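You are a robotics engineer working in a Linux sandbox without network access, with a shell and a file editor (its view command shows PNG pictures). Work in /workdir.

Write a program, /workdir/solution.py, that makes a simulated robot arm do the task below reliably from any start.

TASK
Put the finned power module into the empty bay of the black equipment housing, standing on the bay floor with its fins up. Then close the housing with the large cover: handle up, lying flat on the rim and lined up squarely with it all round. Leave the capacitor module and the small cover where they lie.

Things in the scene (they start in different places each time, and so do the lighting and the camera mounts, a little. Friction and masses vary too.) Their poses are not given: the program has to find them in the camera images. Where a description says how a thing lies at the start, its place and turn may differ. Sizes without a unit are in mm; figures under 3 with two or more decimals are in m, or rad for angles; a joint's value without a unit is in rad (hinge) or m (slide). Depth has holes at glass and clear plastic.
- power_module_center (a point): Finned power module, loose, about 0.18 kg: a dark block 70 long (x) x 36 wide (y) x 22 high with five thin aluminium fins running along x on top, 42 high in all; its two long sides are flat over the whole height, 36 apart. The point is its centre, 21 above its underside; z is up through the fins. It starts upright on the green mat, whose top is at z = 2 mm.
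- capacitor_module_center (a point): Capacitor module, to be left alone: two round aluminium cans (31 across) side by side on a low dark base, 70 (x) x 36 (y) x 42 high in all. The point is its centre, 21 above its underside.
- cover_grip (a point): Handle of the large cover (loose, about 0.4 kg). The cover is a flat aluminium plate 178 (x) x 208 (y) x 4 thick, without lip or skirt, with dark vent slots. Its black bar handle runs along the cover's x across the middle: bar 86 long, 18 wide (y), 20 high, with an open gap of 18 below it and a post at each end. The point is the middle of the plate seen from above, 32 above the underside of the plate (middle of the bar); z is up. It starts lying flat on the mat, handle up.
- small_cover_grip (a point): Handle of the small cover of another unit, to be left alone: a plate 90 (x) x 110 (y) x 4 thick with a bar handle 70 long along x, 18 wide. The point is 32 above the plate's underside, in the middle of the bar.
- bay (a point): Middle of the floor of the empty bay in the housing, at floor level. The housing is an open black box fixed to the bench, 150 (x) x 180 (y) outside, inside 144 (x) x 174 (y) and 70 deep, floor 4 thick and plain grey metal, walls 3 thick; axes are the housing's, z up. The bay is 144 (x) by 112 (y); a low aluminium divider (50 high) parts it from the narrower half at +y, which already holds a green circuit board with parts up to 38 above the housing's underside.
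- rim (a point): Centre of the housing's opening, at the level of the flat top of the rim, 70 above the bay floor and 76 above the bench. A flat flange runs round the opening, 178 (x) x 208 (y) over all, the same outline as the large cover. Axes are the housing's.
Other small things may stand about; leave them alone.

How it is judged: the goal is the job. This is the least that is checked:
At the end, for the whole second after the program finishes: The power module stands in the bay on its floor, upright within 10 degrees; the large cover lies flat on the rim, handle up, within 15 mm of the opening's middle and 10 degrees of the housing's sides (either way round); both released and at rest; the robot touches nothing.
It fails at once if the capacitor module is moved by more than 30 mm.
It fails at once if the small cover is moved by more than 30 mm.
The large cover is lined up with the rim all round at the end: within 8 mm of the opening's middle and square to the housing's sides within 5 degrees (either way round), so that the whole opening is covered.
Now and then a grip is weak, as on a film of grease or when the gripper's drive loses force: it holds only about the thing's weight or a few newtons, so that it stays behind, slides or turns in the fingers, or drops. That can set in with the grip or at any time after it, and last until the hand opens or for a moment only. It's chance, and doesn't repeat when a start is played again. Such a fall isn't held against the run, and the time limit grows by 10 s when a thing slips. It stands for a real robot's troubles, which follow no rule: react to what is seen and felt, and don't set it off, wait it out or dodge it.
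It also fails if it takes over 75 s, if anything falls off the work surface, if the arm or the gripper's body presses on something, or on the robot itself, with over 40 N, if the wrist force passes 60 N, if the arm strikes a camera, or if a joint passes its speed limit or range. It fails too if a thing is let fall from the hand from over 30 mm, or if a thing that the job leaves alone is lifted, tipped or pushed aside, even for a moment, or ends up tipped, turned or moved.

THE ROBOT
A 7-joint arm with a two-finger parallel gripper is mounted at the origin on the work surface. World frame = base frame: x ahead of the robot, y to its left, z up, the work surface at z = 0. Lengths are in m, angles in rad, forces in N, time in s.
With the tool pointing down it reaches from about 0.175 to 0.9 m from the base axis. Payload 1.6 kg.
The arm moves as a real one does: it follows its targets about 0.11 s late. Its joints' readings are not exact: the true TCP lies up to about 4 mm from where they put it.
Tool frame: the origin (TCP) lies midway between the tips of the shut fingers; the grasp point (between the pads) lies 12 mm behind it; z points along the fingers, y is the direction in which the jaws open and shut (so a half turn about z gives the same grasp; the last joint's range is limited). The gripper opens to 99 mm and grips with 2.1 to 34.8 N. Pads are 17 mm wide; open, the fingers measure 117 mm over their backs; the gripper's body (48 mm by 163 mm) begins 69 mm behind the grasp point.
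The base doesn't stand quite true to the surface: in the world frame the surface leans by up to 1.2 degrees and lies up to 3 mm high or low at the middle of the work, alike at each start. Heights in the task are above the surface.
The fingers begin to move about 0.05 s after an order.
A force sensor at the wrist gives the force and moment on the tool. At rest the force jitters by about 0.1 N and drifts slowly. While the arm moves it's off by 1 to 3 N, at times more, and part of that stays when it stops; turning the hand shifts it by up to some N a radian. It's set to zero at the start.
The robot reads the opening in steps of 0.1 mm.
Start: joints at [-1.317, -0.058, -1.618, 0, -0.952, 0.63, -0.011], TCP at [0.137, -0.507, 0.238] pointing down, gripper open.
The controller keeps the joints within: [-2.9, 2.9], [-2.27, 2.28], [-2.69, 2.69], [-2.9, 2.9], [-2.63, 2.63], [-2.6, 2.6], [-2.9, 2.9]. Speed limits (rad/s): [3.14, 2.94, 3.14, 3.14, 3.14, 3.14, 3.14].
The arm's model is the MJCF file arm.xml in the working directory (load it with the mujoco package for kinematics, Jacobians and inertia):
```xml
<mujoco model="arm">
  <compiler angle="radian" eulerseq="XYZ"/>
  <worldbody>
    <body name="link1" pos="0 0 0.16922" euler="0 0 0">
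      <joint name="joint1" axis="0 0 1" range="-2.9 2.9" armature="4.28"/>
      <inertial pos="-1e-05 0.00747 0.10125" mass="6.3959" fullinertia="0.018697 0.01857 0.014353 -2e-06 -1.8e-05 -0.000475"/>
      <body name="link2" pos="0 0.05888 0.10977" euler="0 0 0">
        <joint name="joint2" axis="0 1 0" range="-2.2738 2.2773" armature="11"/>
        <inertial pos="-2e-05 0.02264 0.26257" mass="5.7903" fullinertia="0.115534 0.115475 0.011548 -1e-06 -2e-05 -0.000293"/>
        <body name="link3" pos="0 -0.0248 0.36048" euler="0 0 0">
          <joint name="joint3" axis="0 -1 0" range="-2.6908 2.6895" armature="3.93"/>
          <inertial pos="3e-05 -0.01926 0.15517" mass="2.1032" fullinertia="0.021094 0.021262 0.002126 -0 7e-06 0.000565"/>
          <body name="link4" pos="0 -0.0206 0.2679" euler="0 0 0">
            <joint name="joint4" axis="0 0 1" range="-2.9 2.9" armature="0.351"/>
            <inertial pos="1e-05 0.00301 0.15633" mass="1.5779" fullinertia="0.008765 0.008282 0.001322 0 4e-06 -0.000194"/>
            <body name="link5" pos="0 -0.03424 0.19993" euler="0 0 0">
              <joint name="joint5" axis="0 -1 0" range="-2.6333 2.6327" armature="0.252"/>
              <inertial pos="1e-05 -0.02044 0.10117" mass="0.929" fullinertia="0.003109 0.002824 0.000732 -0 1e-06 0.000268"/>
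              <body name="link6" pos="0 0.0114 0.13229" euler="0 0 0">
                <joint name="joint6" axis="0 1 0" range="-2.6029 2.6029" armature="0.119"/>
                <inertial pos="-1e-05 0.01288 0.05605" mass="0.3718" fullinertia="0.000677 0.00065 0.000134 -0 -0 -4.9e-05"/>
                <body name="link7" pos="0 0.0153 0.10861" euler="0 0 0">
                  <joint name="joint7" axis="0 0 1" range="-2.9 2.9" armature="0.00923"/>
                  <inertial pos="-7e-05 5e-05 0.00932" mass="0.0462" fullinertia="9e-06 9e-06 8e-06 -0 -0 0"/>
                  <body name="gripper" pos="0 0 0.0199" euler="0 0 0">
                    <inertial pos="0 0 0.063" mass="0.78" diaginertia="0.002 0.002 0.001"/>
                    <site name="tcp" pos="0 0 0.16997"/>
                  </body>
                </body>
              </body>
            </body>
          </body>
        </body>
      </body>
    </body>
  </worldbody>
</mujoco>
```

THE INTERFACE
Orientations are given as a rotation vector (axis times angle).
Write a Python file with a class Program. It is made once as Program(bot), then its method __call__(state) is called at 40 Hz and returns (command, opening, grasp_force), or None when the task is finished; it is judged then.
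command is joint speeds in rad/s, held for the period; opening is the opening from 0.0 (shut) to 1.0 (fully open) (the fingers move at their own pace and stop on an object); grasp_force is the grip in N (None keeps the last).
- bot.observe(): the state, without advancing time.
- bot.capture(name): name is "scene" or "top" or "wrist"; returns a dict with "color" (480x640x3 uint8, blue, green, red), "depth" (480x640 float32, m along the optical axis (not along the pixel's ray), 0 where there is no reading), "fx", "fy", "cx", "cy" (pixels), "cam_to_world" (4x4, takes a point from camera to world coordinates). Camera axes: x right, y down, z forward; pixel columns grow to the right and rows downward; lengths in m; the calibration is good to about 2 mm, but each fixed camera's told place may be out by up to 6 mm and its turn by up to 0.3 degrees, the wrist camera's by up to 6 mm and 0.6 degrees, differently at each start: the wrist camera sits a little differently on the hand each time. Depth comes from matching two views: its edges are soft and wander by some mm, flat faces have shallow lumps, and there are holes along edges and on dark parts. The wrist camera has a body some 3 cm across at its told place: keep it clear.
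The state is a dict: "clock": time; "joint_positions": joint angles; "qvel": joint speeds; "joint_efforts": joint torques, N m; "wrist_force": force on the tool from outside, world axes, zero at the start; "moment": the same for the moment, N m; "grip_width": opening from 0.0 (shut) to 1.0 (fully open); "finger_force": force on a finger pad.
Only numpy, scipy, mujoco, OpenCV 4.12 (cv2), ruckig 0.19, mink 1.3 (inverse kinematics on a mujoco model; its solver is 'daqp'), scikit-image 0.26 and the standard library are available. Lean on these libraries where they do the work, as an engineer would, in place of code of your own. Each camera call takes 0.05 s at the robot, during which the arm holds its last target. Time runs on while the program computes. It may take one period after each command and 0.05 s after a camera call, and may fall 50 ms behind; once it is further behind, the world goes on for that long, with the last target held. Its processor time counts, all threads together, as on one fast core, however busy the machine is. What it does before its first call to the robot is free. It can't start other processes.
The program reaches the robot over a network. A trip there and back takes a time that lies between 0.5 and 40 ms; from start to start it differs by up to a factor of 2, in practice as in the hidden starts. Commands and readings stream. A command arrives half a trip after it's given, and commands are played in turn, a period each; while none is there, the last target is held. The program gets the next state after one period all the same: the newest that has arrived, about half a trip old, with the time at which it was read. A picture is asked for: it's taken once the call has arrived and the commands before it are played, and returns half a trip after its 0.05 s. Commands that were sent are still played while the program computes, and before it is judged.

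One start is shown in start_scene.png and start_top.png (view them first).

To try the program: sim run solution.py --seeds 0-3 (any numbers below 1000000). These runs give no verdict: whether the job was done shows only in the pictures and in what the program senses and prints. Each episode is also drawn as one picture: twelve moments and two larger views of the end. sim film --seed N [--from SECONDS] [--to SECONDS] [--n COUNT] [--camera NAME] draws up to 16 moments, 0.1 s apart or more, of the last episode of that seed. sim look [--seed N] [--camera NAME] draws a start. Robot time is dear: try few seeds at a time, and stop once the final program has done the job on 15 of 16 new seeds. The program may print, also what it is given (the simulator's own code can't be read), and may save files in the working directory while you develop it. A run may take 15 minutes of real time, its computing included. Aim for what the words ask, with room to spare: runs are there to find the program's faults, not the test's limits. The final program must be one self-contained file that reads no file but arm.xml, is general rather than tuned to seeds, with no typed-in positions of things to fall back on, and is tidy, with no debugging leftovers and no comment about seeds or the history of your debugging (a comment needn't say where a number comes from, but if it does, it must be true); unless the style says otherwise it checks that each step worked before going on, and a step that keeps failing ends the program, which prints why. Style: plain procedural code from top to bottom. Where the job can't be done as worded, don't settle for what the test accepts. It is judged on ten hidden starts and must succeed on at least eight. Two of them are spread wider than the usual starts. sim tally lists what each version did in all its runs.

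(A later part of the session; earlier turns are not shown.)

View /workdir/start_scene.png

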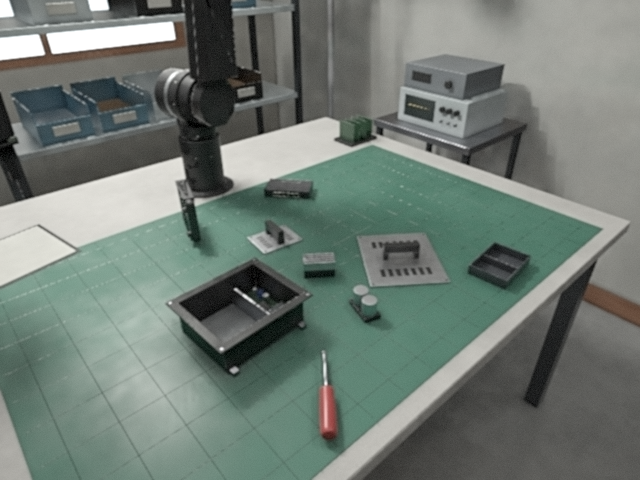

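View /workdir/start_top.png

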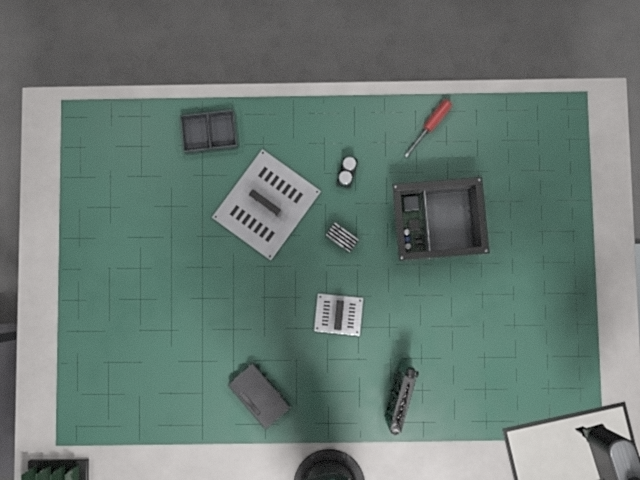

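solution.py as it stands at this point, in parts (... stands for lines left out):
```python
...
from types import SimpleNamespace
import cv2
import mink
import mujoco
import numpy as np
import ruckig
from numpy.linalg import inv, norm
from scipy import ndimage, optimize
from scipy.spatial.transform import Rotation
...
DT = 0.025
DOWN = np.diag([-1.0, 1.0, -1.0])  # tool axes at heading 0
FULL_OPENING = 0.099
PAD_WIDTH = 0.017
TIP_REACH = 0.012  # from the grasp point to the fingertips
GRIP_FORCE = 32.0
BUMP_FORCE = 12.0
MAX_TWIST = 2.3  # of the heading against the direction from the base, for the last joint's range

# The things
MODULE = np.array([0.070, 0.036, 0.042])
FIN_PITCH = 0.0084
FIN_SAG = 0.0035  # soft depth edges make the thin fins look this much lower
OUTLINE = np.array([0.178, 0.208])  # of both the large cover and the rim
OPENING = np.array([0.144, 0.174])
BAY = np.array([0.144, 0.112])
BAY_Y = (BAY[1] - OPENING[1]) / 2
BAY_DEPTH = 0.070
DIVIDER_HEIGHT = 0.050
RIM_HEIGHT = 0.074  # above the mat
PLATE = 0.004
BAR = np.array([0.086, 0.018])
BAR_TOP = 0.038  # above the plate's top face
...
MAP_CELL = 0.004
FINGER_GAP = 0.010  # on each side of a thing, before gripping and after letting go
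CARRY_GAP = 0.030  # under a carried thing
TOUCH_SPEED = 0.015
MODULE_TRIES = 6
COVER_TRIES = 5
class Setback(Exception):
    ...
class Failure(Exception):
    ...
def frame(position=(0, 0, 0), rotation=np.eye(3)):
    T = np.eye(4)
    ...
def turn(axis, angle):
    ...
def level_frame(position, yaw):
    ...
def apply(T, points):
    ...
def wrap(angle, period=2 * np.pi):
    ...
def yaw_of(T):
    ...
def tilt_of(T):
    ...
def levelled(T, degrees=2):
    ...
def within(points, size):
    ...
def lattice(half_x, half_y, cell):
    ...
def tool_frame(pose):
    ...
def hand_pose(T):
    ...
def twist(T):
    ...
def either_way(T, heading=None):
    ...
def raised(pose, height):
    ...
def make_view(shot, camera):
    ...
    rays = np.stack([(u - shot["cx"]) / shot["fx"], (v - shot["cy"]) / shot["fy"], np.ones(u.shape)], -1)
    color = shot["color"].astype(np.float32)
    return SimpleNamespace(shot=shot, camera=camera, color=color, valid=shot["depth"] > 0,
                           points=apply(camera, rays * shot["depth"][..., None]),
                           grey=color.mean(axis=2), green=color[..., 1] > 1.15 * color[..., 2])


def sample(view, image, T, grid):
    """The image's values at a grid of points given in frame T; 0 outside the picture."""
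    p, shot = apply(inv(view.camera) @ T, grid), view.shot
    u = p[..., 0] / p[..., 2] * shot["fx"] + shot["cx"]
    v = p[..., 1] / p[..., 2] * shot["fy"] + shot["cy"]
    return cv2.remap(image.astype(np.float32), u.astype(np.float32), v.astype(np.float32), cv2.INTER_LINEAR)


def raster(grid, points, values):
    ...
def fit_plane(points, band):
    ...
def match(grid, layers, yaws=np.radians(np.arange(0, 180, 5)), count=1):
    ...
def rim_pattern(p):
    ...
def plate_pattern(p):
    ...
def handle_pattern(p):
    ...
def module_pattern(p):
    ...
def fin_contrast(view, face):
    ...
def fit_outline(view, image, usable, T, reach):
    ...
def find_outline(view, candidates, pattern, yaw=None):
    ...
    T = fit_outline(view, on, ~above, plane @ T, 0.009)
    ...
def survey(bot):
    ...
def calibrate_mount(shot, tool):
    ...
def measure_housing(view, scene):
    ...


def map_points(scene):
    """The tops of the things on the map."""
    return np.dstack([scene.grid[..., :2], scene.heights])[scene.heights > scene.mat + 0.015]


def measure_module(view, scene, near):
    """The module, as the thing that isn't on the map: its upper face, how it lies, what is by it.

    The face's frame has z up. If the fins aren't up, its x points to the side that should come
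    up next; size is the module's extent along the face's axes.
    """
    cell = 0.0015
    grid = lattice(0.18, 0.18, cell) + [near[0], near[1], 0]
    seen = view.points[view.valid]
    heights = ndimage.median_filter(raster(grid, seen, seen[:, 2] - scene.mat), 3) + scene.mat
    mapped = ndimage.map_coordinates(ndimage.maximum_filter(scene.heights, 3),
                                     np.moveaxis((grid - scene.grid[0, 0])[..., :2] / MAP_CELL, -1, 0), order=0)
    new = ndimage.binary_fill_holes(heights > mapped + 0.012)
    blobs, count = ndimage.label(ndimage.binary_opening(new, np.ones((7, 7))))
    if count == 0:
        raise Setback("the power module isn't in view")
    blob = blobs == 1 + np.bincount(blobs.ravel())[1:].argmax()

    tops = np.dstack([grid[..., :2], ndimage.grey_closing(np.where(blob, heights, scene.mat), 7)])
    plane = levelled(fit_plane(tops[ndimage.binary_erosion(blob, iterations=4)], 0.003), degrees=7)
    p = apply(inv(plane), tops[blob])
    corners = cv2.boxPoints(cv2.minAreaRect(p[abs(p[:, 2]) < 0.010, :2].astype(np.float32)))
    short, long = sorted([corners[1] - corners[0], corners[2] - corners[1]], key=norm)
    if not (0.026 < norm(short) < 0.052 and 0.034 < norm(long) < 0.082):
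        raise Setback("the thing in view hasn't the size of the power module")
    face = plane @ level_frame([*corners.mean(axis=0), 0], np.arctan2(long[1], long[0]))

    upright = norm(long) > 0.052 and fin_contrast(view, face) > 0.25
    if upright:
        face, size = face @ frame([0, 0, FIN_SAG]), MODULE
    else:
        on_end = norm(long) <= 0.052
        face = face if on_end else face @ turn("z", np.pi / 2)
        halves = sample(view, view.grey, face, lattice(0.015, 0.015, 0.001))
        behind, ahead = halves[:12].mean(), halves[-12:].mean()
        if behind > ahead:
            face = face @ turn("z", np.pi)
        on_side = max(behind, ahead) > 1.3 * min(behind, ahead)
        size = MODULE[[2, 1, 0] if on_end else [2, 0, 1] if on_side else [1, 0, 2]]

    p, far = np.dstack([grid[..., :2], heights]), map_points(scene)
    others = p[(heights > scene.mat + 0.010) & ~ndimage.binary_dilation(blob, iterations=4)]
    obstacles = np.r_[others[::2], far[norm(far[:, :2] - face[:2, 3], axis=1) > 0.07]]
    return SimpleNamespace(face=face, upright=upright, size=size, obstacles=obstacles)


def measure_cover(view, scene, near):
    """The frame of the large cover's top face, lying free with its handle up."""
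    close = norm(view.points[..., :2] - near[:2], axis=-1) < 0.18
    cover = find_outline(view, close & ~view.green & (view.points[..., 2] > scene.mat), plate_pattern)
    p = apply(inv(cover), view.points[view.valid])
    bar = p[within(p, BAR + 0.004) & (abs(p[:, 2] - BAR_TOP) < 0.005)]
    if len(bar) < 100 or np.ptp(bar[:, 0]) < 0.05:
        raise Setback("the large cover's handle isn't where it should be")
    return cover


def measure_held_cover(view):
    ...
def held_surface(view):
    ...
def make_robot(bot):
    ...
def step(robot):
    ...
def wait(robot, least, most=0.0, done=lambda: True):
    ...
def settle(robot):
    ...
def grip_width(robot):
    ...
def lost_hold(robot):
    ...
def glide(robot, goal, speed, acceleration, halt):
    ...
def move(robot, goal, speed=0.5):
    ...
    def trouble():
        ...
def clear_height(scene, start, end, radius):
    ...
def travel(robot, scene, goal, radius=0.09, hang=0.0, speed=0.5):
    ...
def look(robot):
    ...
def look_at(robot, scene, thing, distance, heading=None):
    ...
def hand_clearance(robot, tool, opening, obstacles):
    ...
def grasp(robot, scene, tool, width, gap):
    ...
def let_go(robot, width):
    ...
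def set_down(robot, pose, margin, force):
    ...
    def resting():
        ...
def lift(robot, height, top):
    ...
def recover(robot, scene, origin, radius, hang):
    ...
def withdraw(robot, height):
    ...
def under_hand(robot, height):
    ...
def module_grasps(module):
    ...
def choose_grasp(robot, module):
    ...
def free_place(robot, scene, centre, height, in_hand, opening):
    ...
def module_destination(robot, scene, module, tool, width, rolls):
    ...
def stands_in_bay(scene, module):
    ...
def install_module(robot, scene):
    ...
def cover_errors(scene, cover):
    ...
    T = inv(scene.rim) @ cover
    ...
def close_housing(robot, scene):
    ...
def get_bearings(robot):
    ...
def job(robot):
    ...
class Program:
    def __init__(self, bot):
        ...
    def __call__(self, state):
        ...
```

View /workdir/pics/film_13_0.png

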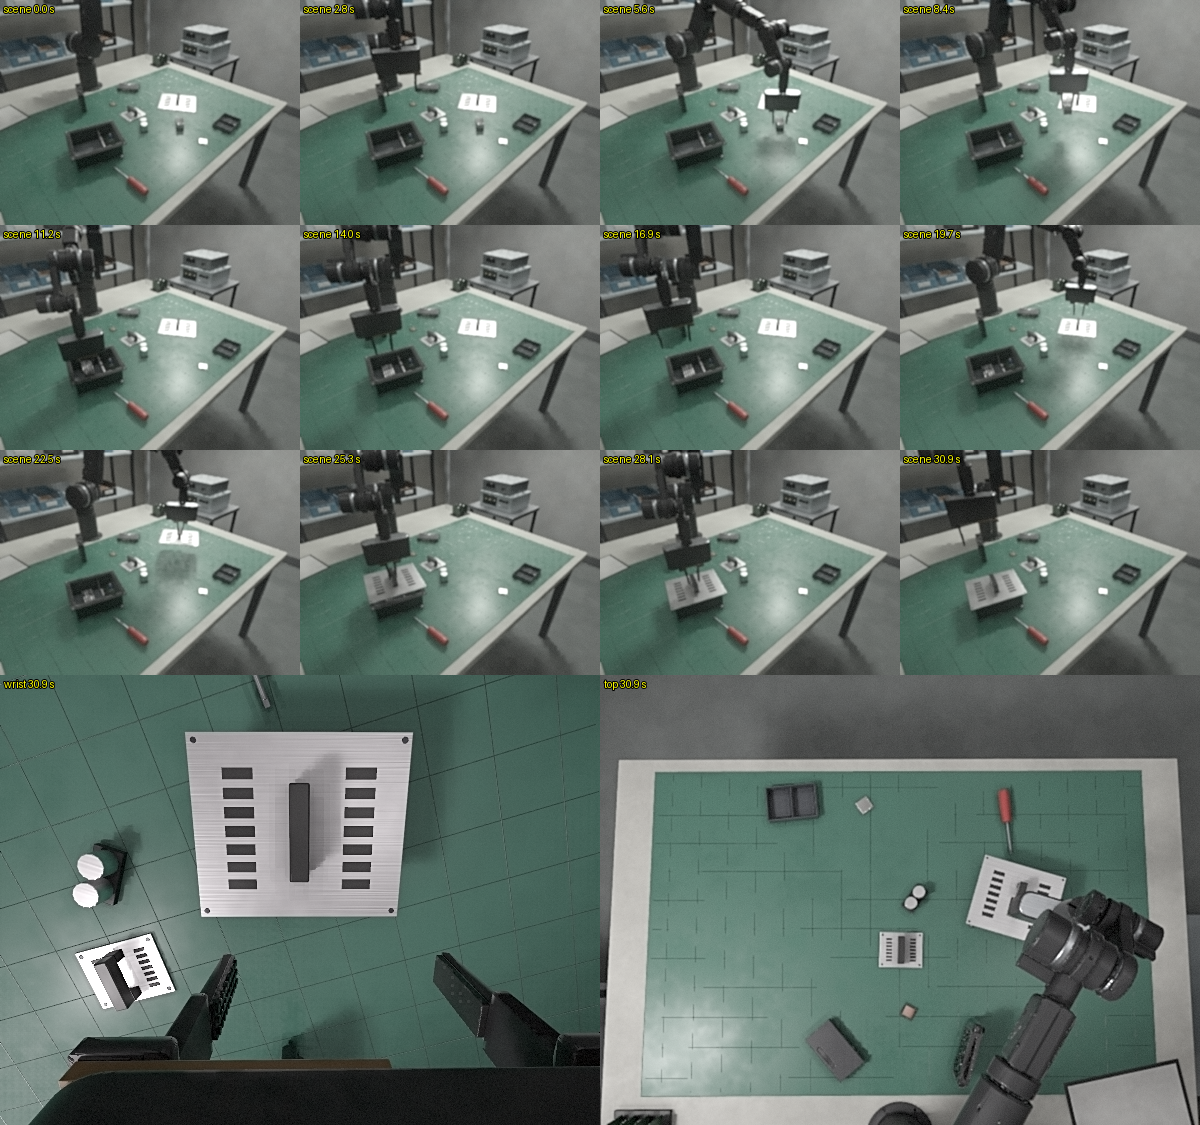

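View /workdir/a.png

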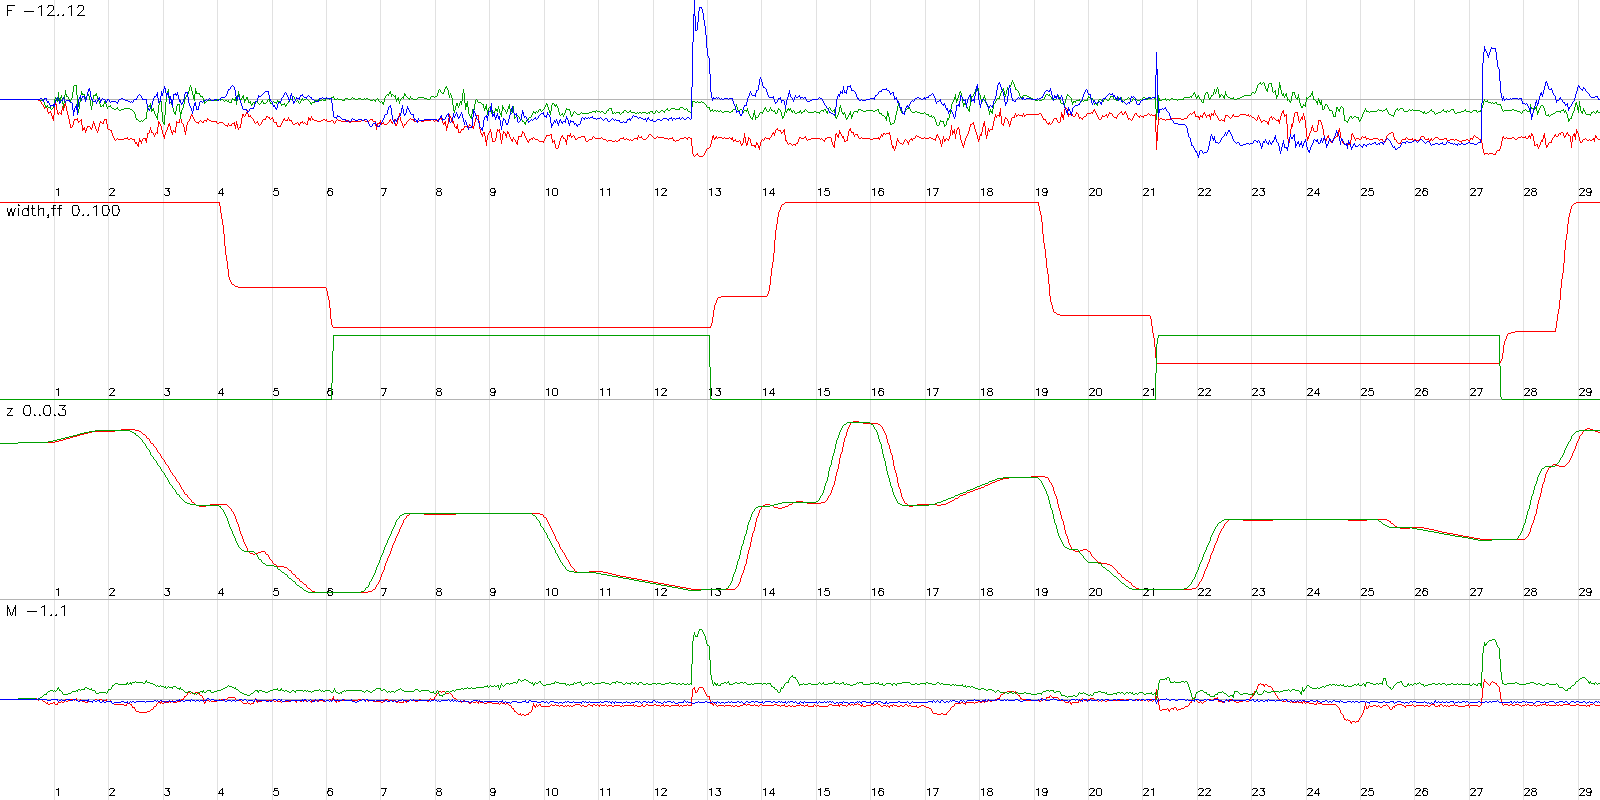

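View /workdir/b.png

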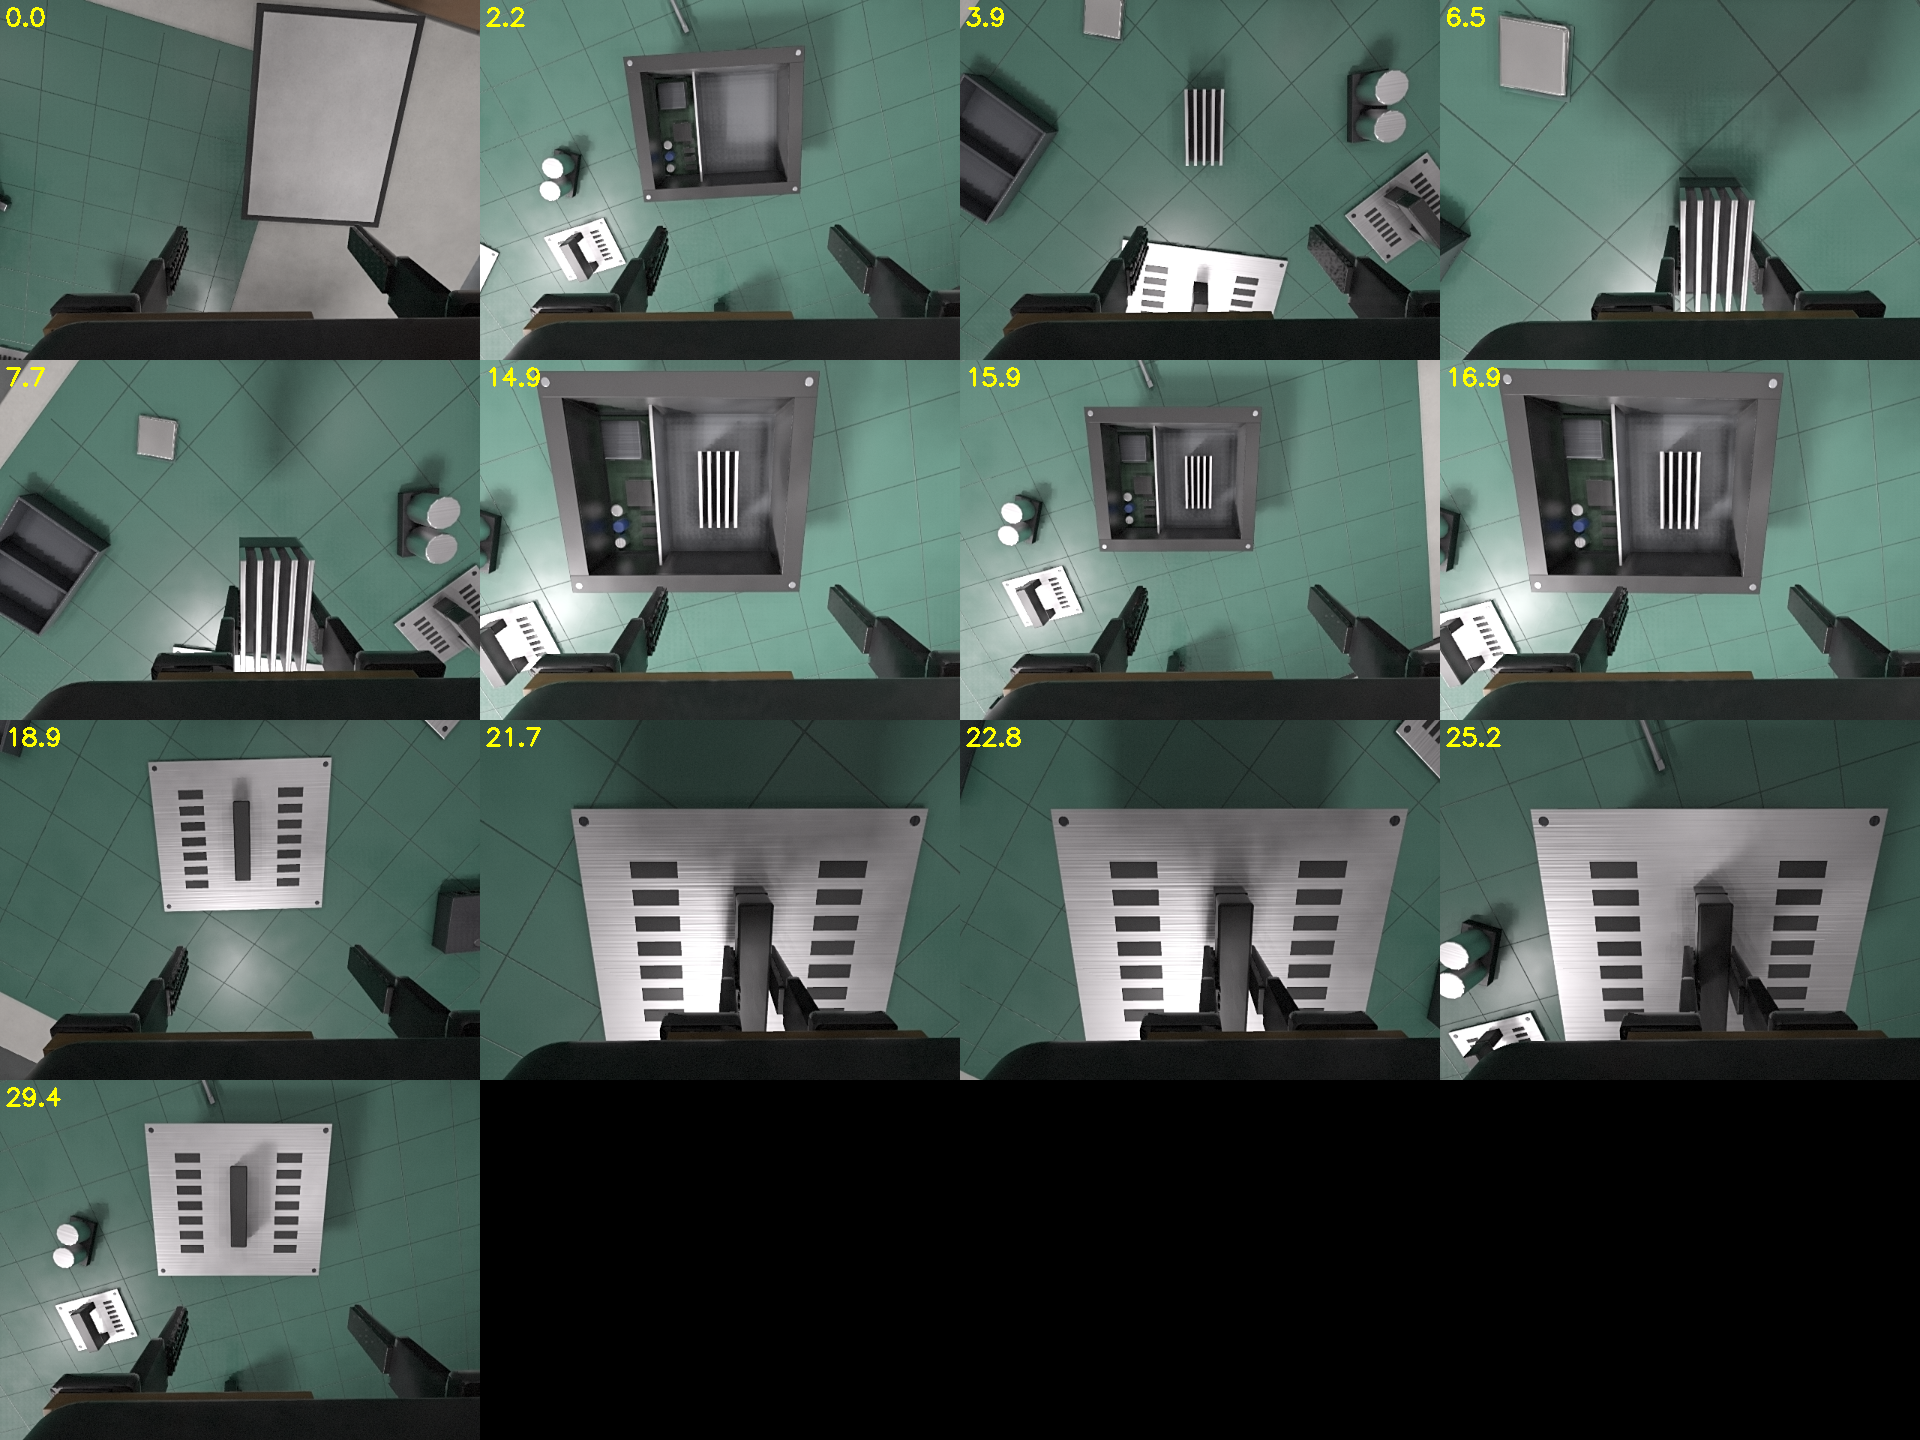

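```bash
cd /workdir; cat > rp.py <<'E'
import solution as S
from solution import *
import pickle,glob,sys
np.set_printoptions(precision=4,suppress=True,linewidth=150)
R=make_robot(None)
def fk(q):R.arm.update(q);return R.arm.get_transform_frame_to_world("tcp","site").as_matrix()
def sh(T):return np.r_[T[:3,3]*1000,np.degrees([yaw_of(T),tilt_of(T)])].round(1)
def load(f):
    D=pickle.load(open(f,'rb'));w0,top,h=[s[2] for s in D['shots'][:3]]
    R.mount,R.told_mount=calibrate_mount(w0,fk(D['log'][0][0]['joint_positions']));s=survey(SimpleNamespace(capture=lambda n:top))
    def V(t,held=False):
        c=min(D['shots'][2:],key=lambda a:abs(a[0]-t))[2]
        tool=inv(s.bench)@c['cam_to_world']@inv(R.told_mount);v=make_view(c,tool@R.mount);v.tool=tool
        if not held:
            hand=v.valid&(apply(inv(tool),v.points)[...,2]<.008);v.valid&=cv2.dilate(hand.astype('u1'),np.ones((11,11),'u1'))==0
        return v
    measure_housing(V(0),s);return D,s,V
def locals_of(f,*a):
    L={}
    def tr(fr,ev,arg):
        if fr.f_code is f.__code__:
            if ev in('return','exception'):L.update(fr.f_locals)
            return tr
    sys.settrace(tr)
    try:L['ret']=f(*a)
    except Setback as e:L['ret']=e
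    sys.settrace(None);return L
def col(z,lo=0,hi=.08):return cv2.applyColorMap(np.clip((z-lo)/(hi-lo)*255,0,255).astype('u1'),cv2.COLORMAP_TURBO)
E
cat > t5.py <<'E'
from rp import *
D,s,V=load('data/r6950040.pkl');o=[]
for t in(14.9,16.9):
    v=V(t);L=locals_of(measure_module,v,s,s.bay[:3,3]);print(L['ret'] if isinstance(L['ret'],Exception) else '',norm(L['short']),norm(L['long']),sh(L['plane']))
    o.append(np.hstack([col(L['heights']),col(L['new']*.08),col(L['blob']*L['tops'][...,2]),cv2.resize(col(v.points[...,2]*v.valid)[100:280,230:410],(241,241))]))
cv2.imwrite('a.png',cv2.resize(np.vstack(o),None,fx=2,fy=2,interpolation=0))
E
python t5.py
```

View /workdir/a.png

```text
the thing in view hasn't the size of the power module 0.065277636 0.1389608 [ 584.4 -160.    40.7   -7.3   56.5]
the thing in view hasn't the size of the power module 0.06305117 0.16933464 [ 629.7 -174.6   41.8   -7.8   58.9]
```

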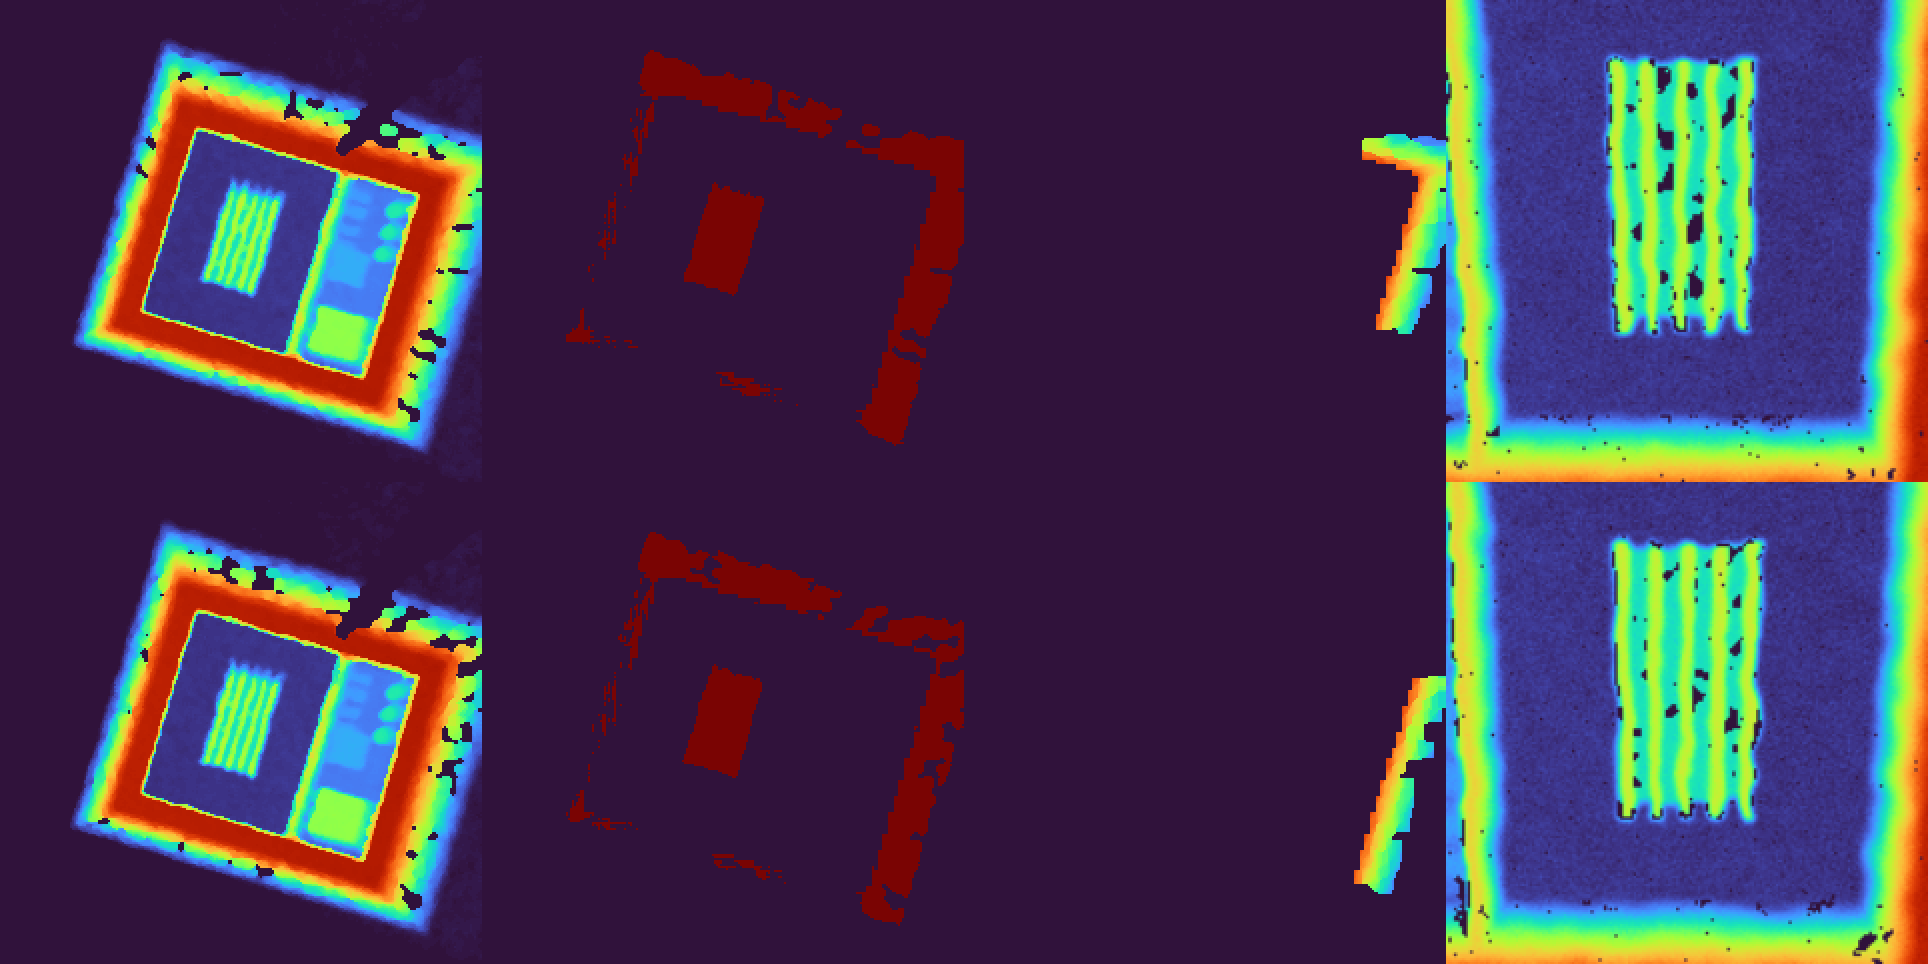

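```bash
cd /workdir; python - <<'E'
s=open('solution.py').read()
a=s.index("def measure_module(");b=s.index("def measure_cover(")
s=s[:a]+'''def upper_face(grid, heights, blob):
    """The frame of a blob's upper face, x along its length, and the face's length and width."""
    tops = np.dstack([grid[..., :2], ndimage.grey_closing(np.where(blob, heights, heights.min()), 7)])
    plane = levelled(fit_plane(tops[ndimage.binary_erosion(blob, iterations=3)], 0.003), degrees=7)
    p = apply(inv(plane), tops[blob])
    corners = cv2.boxPoints(cv2.minAreaRect(p[abs(p[:, 2]) < 0.008, :2].astype(np.float32)))
    short, long = sorted([corners[1] - corners[0], corners[2] - corners[1]], key=norm)
    return plane @ level_frame([*corners.mean(axis=0), 0], np.arctan2(long[1], long[0])), norm(long), norm(short)


def measure_module(view, scene, near):
    """The module, as the thing that isn't on the map: its upper face, how it lies, what is by it.

    The face's frame has z up. If the fins aren't up, its x points to the side that should come
    up next; size is the module's extent along the face's axes.
    """
    grid = lattice(0.21, 0.21, 0.0015) + [near[0], near[1], 0]
    seen = view.points[view.valid & ~edge_smear(view)]
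    heights = ndimage.median_filter(raster(grid, seen, seen[:, 2] - scene.mat), 3) + scene.mat
    cells = np.moveaxis((grid - scene.grid[0, 0])[..., :2] / MAP_CELL, -1, 0)
    mapped = ndimage.map_coordinates(ndimage.maximum_filter(scene.heights, 3), cells, order=0)
    new = ndimage.binary_fill_holes(ndimage.binary_closing(heights > mapped + 0.012, np.ones((3, 3))))
    blobs, _ = ndimage.label(ndimage.binary_opening(new, np.ones((7, 7))))
    areas = np.bincount(blobs.ravel())[1:]
    for index in np.argsort(-areas)[:np.sum(areas > 400)]:
        blob = blobs == index + 1
        face, length, width = upper_face(grid, heights, blob)
        if 0.026 < width < 0.052 and 0.034 < length < 0.082:
            break
    else:
        raise Setback("nothing of the power module's size is in view")

    on_end = length < 0.052
    upright = not on_end and fin_contrast(view, face) > 0.25
    if upright:
        face, size = face @ frame([0, 0, FIN_SAG]), MODULE
    else:
        face = face if on_end else face @ turn("z", np.pi / 2)
        shades = sample(view, view.grey, face, lattice(0.015, 0.015, 0.001))
        behind, ahead = shades[:12].mean(), shades[-12:].mean()
        if behind > ahead:
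            face = face @ turn("z", np.pi)
        on_side = max(behind, ahead) > 1.3 * min(behind, ahead)
        size = MODULE[[2, 1, 0] if on_end else [2, 0, 1] if on_side else [1, 0, 2]]

    beside = (heights > scene.mat + 0.010) & ~ndimage.binary_dilation(blob, iterations=4)
    far = map_points(scene)
    obstacles = np.r_[np.dstack([grid[..., :2], heights])[beside][::2],
                      far[norm(far[:, :2] - face[:2, 3], axis=1) > 0.07]]
    return SimpleNamespace(face=face, upright=upright, size=size, obstacles=obstacles)


'''+s[b:]
s=s.replace('''def sample(view''','''def edge_smear(view):
    """The pixels whose depth is blurred between a near edge and what lies behind it."""
    depth = view.shot["depth"]
    spread = ndimage.maximum_filter(depth, 3) - ndimage.minimum_filter(np.where(depth > 0, depth, np.inf), 3)
    return spread > 10 * depth / view.shot["fx"]


def sample(view''')
open('solution.py','w').write(s)
E
cat > t5.py <<'E'
from rp import *
D,s,V=load('data/r6950040.pkl');o=[]
for t,n in((3.9,s.module),(14.9,s.bay),(15.9,s.bay)):
    v=V(t);L=locals_of(measure_module,v,s,n[:3,3]);print(L['ret'] if isinstance(L['ret'],Exception) else '',L['length'],L['width'],sh(L['face']))
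    o.append(np.hstack([col(L['heights']),col(L['new']*.08),col(L['blob']*L['heights']),cv2.resize(col(v.points[...,2]*(v.valid&~edge_smear(v)))[100:280,230:410],(281,281))]))
cv2.imwrite('a.png',cv2.resize(np.vstack(o),None,fx=1.6,fy=1.6,interpolation=0))
E
python t5.py
```

View /workdir/a.png

```text
 0.06949035 0.039440468 [703.1  93.9  42.7 -43.4   0. ]
 0.069435775 0.03914776 [ 573.6 -318.    46.   -15.9    0. ]
 0.07020256 0.040319044 [ 574.3 -316.9   42.5  -18.4    0. ]
```

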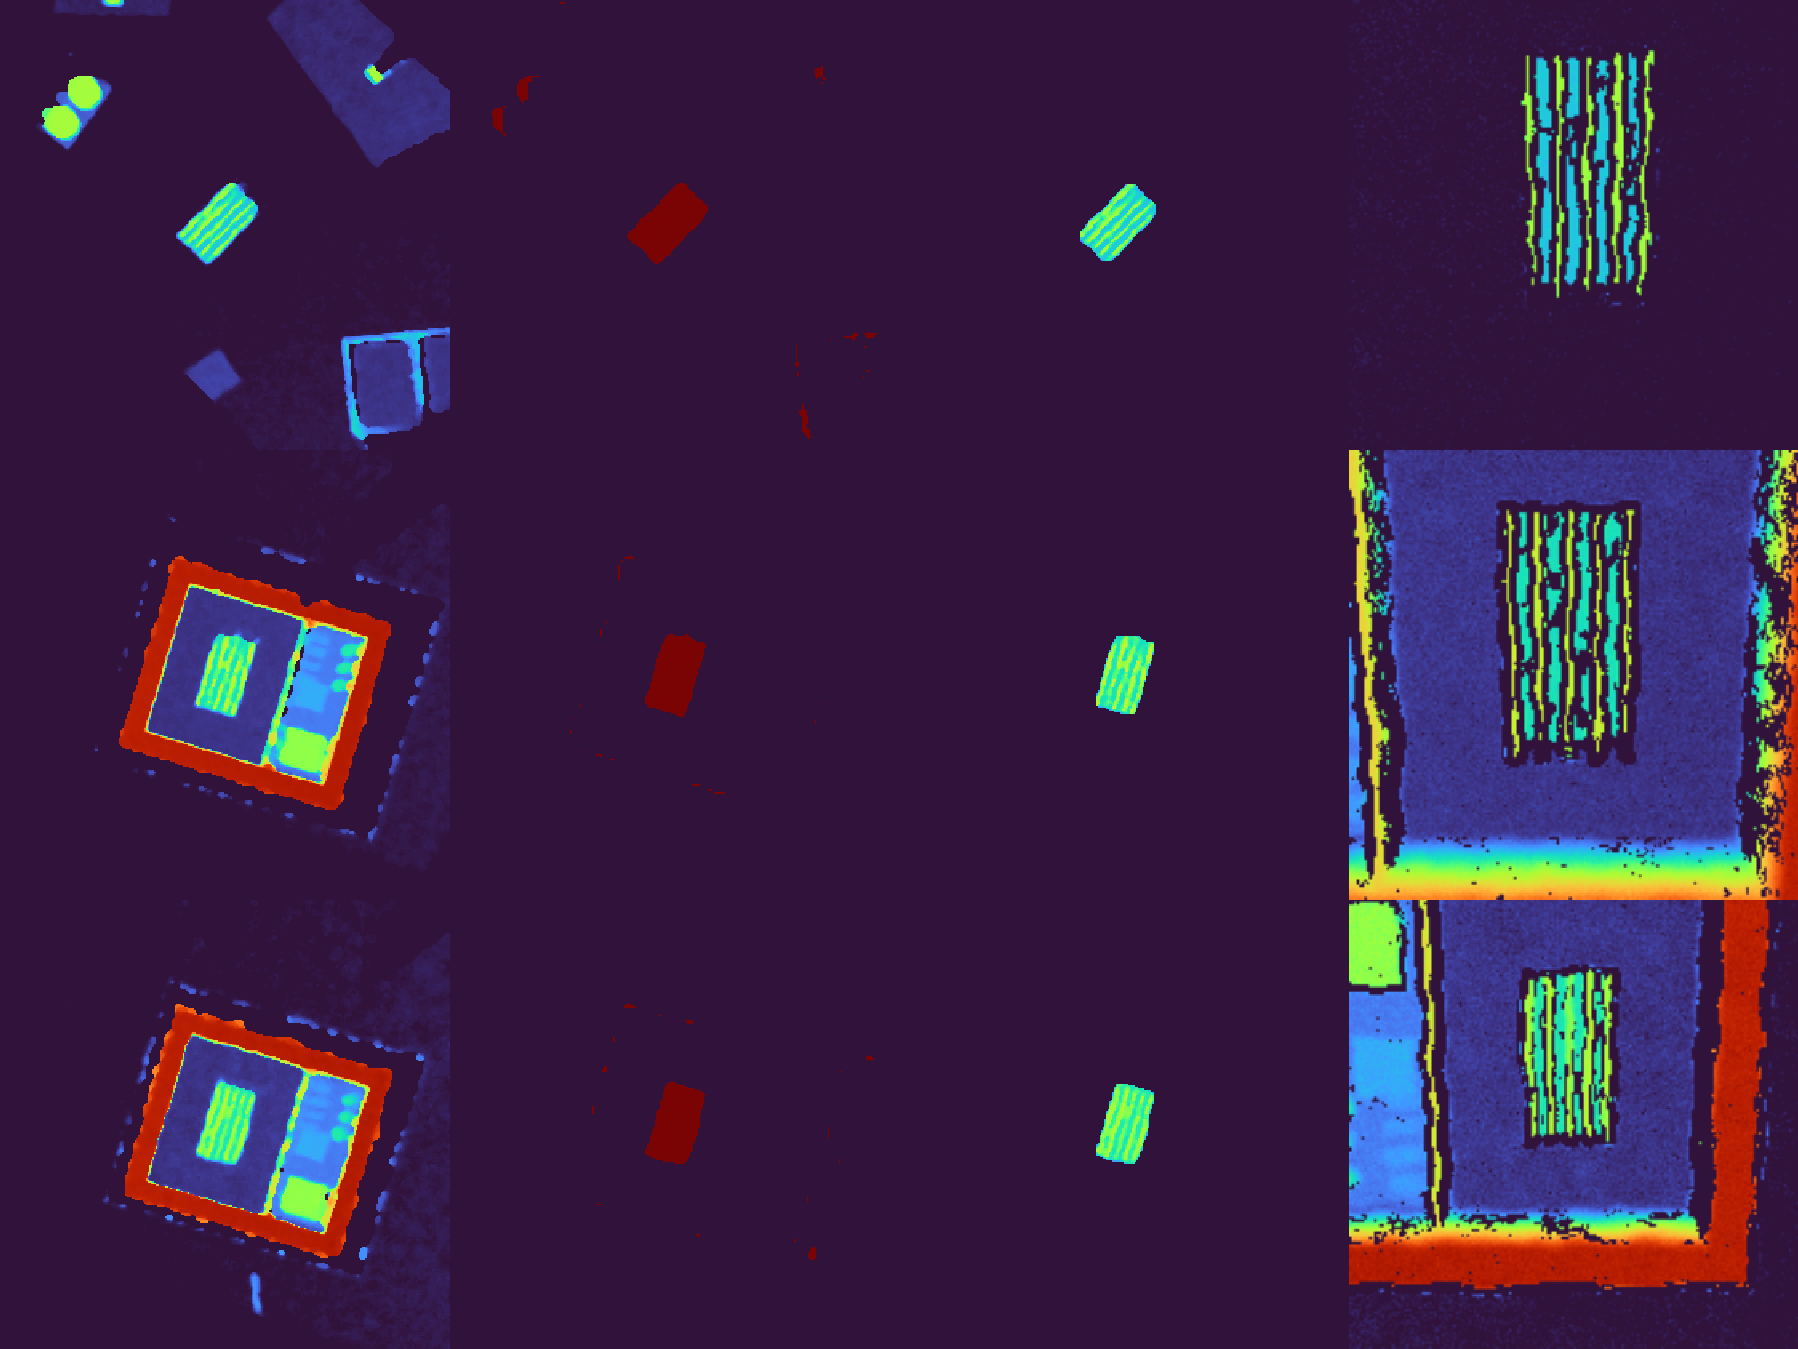

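```bash
cd /workdir; sed -i 's/FIN_SAG = 0.0035/FIN_SAG = 0.003/' solution.py; rm data/r6873*; cat solution.py dbg_tail.py > dbg.py; sim run dbg.py --seeds 6-11
```

```text
seed 6: ran (59.26 s, 1.3 s of it while the program computed)
  peaks (forces smoothed over 0.04 s; joint_speed as a share of its limit): {'wrist_N': 11.91, 'joint_speed': 0.52}
  printed:
      2.2 measure_housing  [ 540.4 -240.5   74.3   -4.7    0.5]
      3.6 measure_module [650.5 -33.4  43.4 -23.2   0. ] up=True [0.07  0.036 0.042] 
      3.6 choose_grasp [650.5 -33.4  13.4 156.8 180. ] 0.036 0.01 0.0 
      6.2 held_surface 0.0291 
      7.5 held_surface 0.029 
      13.9 measure_module [ 538.6 -271.4   36.5   -5.     0. ] up=True [0.07  0.036 0.042] 
      13.9 choose_grasp [ 538.6 -271.4    6.5  175.   180. ] 0.036 0.01 0.0 
      16.7 held_surface 0.0387 
      17.9 held_surface 0.0386 
      23.5 measure_module [ 538.4 -268.4   42.    -4.3   18.3] up=True [0.07  0.036 0.042] 
      23.5 choose_grasp [ 518.9 -276.3   14.1  175.7  161.7] 0.036 0.01 0.0 
    26.5 s, power module: the grip didn't take
      28.2 measure_module [ 538.3 -272.9   41.3   -1.5    0. ] up=True [0.07  0.036 0.042] 
      29.2 measure_module [ 537.4 -269.4   39.8   -1.6   26.8] up=True [0.07  0.036 0.042] 
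    29.2 s, power module: there is no room for the fingers beside the power module
      30.5 measure_module [ 537.3 -272.9   41.    -4.2    0. ] up=True [0.07  0.036 0.042] 
      31.6 measure_module [ 538.1 -269.6   40.7   -3.4   24.6] up=True [0.07  0.036 0.042] 
    31.6 s, power module: there is no room for the fingers beside the power module
      32.9 measure_module [ 537.3 -271.4   40.4    0.     0. ] up=True [0.07  0.036 0.042] 
      34.0 measure_module [ 537.4 -273.1   46.7   -2.4    0. ] up=True [0.07  0.036 0.042] 
      36.1 measure_cover [536.6 340.7   7.2 134.1   0.4] 
      36.1 cover_errors [0.5808 0.0748 0.7192 0.0057] 
      38.9 held_surface 0.0262 
      40.0 held_surface 0.02 
    40.0 s, large cover: the load is slipping in the fingers
      46.2 measure_cover [537.1 341.    7.4 134.2   0.4] 
      47.2 measure_cover [537.2 341.    7.2 134.3   0.4] 
      47.2 cover_errors [0.5811 0.0748 0.7165 0.0055] 
      50.0 held_surface 0.0262 
      51.1 held_surface 0.0261 
      53.6 measure_held_cover [ -0.2  -0.1  12.3 179.9 179.6] 
      57.8 measure_cover [ 539.8 -240.4   78.3  175.2    0.4] 
      57.8 cover_errors [0.0006 0.     0.0021 0.0008] 
    Done: the module stands in the bay and the cover lies on the rim, 0.6 mm off centre and 0.1 degrees off square.
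    saved data/r7131926.pkl
seed 7: ran (28.05 s, 0.86 s of it while the program computed)
  peaks (forces smoothed over 0.04 s; joint_speed as a share of its limit): {'wrist_N': 10.43, 'joint_speed': 0.67}
  printed:
      2.4 measure_housing  [ 642.  -205.7   78.4   -9.4    0.5]
      4.0 measure_module [483.7 -74.5  47.5 -66.    0. ] up=True [0.07  0.036 0.042] 
      4.0 choose_grasp [483.7 -74.5  17.5 114.  180. ] 0.036 0.01 0.0 
      6.7 held_surface 0.0288 
      7.9 held_surface 0.0288 
      14.4 measure_module [ 635.4 -236.6   50.1  -11.3    0. ] up=True [0.07  0.036 0.042] 
      16.2 measure_cover [436.7 259.7   9.3  19.7   0.5] 
      16.2 cover_errors [0.5086 0.0739 0.5076 0.0027] 
      19.0 held_surface 0.0269 
      20.1 held_surface 0.0269 
      22.4 measure_held_cover [  -1.6   -0.1   11.7 -179.9  179.5] 
      26.5 measure_cover [ 640.7 -206.4   82.4  170.8    0.6] 
      26.5 cover_errors [0.0015 0.     0.0027 0.0015] 
    Done: the module stands in the bay and the cover lies on the rim, 1.5 mm off centre and 0.2 degrees off square.
    saved data/r7089335.pkl
seed 8: ran (30.14 s, 0.82 s of it while the program computed)
  peaks (forces smoothed over 0.04 s; joint_speed as a share of its limit): {'wrist_N': 12.38, 'joint_speed': 0.74}
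  printed:
      3.1 measure_housing  [571.4 291.4  80.5   9.3   0.4]
      4.7 measure_module [655.7 -96.1  49.  -71.6   0. ] up=True [0.07  0.036 0.042] 
      4.7 choose_grasp [655.7 -96.1  19.  108.4 180. ] 0.036 0.01 0.0 
      7.3 held_surface 0.0292 
      8.6 held_surface 0.0289 
      15.6 measure_module [574.9 258.7  52.7   8.1   0. ] up=True [0.07  0.036 0.042] 
      17.8 measure_cover [ 429.3 -127.3   10.7   81.6    0.3] 
      17.8 cover_errors [0.4417 0.0772 1.2625 0.0043] 
      21.2 held_surface 0.0264 
      22.3 held_surface 0.0264 
      24.4 measure_held_cover [  -0.6   -0.3   12.1 -179.9  179.7] 
      28.7 measure_cover [571.8 289.5  84.6   9.4   0.5] 
      28.7 cover_errors [0.002  0.     0.0014 0.0015] 
    Done: the module stands in the bay and the cover lies on the rim, 2.0 mm off centre and 0.1 degrees off square.
    saved data/r7091643.pkl
seed 9: ran (33.46 s, 0.92 s of it while the program computed)
  peaks (forces smoothed over 0.04 s; joint_speed as a share of its limit): {'wrist_N': 10.71, 'joint_speed': 0.73}
  printed:
      3.0 measure_housing  [592.6 273.5  79.8   9.4   0.4]
      4.3 measure_module [611.3 116.8  48.5  33.7   0. ] up=True [0.07  0.036 0.042] 
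      4.3 choose_grasp [ 611.3  116.8   18.5 -146.3  180. ] 0.036 0.01 0.0 
      7.1 held_surface 0.0286 
      8.3 held_surface 0.0287 
      14.3 measure_module [598.4 241.7  43.3   9.    0. ] up=True [0.07  0.036 0.042] 
      14.3 choose_grasp [ 598.4  241.7   13.3 -171.   180. ] 0.036 0.01 0.0 
    17.2 s, power module: the grip didn't take
      18.9 measure_module [598.6 239.9  48.7   9.    0. ] up=True [0.07  0.036 0.042] 
      19.9 measure_module [599.8 240.9  52.1   9.    0. ] up=True [0.07  0.036 0.042] 
      21.6 measure_cover [ 500.2 -185.3    9.8   79.2    0.3] 
      21.6 cover_errors [0.4679 0.0743 1.2189 0.0093] 
      24.4 held_surface 0.0264 
      25.5 held_surface 0.0264 
      27.7 measure_held_cover [  1.1  -0.2  12.3 179.8 179.7] 
      31.9 measure_cover [594.2 272.6  83.9   9.3   0.4] 
      31.9 cover_errors [0.0018 0.0001 0.0019 0.0006] 
    Done: the module stands in the bay and the cover lies on the rim, 1.8 mm off centre and 0.1 degrees off square.
    saved data/r7097199.pkl
seed 10: ran (36.94 s, 0.93 s of it while the program computed)
  peaks (forces smoothed over 0.04 s; joint_speed as a share of its limit): {'wrist_N': 9.84, 'joint_speed': 0.44}
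  printed:
      2.6 measure_housing  [ 666.4 -185.3   75.5  -12.2    0.1]
      3.9 measure_module [509.2 -76.1  42.8  29.7   0. ] up=True [0.07  0.036 0.042] 
      3.9 choose_grasp [ 509.2  -76.1   12.8 -150.3  180. ] 0.036 0.01 0.0 
      6.6 held_surface 0.0284 
      7.8 held_surface 0.0264 
      14.0 measure_module [ 659.8 -214.4   42.4  -10.9   15.7] up=True [0.07  0.036 0.042] 
      14.0 choose_grasp [ 666.3 -219.3   13.5  169.1  164.3] 0.036 0.01 0.0 
      16.7 held_surface 0.0298 
      17.9 held_surface 0.03 
      23.7 measure_module [ 658.4 -215.8   47.9  -12.     0. ] up=True [0.07  0.036 0.042] 
      25.3 measure_cover [490.2 208.3   3.4  65.    0.3] 
      25.3 cover_errors [0.4312 0.0758 1.3473 0.0064] 
      28.1 held_surface 0.026 
      29.2 held_surface 0.026 
      31.2 measure_held_cover [ -1.1   0.1  12.4 179.8 179.7] 
      35.4 measure_cover [ 666.6 -185.1   79.5  167.8    0.2] 
      35.4 cover_errors [0.0003 0.     0.001  0.0016] 
    Done: the module stands in the bay and the cover lies on the rim, 0.3 mm off centre and 0.1 degrees off square.
    saved data/r7146905.pkl
seed 11: ran (34.31 s, 0.9 s of it while the program computed)
  peaks (forces smoothed over 0.04 s; joint_speed as a share of its limit): {'wrist_N': 13.55, 'joint_speed': 0.61}
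  printed:
      2.0 measure_housing  [ 501.1 -333.2   73.5  -16.5    0.5]
      3.4 measure_module [ 513.2 -110.5   42.5  -48.     0. ] up=True [0.07  0.036 0.042] 
      3.4 choose_grasp [ 513.2 -110.5   12.5  132.   180. ] 0.036 0.01 0.0 
      6.0 held_surface 0.0289 
    6.7 s, power module: the load slipped out of the fingers
      8.6 measure_module [ 511.7 -112.8   38.   -48.8    0. ] up=True [0.07  0.036 0.042] 
      9.6 measure_module [ 513.3 -112.4   42.7  -48.7    0. ] up=True [0.07  0.036 0.042] 
      9.6 choose_grasp [ 513.3 -112.4   12.7  131.3  180. ] 0.036 0.01 0.0 
      12.2 held_surface 0.0292 
      13.5 held_surface 0.0291 
      19.9 measure_module [ 490.8 -364.6   46.5  -15.3    0. ] up=True [0.07  0.036 0.042] 
      21.9 measure_cover [453.4 348.2   4.2  77.1   0.7] 
      21.9 cover_errors [0.6836 0.0674 1.5078 0.0133] 
      24.7 held_surface 0.0275 
      25.9 held_surface 0.0275 
      28.6 measure_held_cover [ -0.9  -0.6  11.2 179.9 179.3] 
      32.8 measure_cover [ 500.1 -334.9   77.6  163.3    0.4] 
      32.8 cover_errors [0.002  0.0001 0.0024 0.0011] 
    Done: the module stands in the bay and the cover lies on the rim, 2.0 mm off centre and 0.1 degrees off square.
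    saved data/r7148504.pkl
seed 6 drawn, picture: /workdir/pics/film_19_6.png
seed 7 drawn, picture: /workdir/pics/film_19_7.png
seed 8 drawn, picture: /workdir/pics/film_19_8.png
seed 9 drawn, picture: /workdir/pics/film_19_9.png
seed 10 drawn, picture: /workdir/pics/film_19_10.png
seed 11 drawn, picture: /workdir/pics/film_19_11.png
6 run
```

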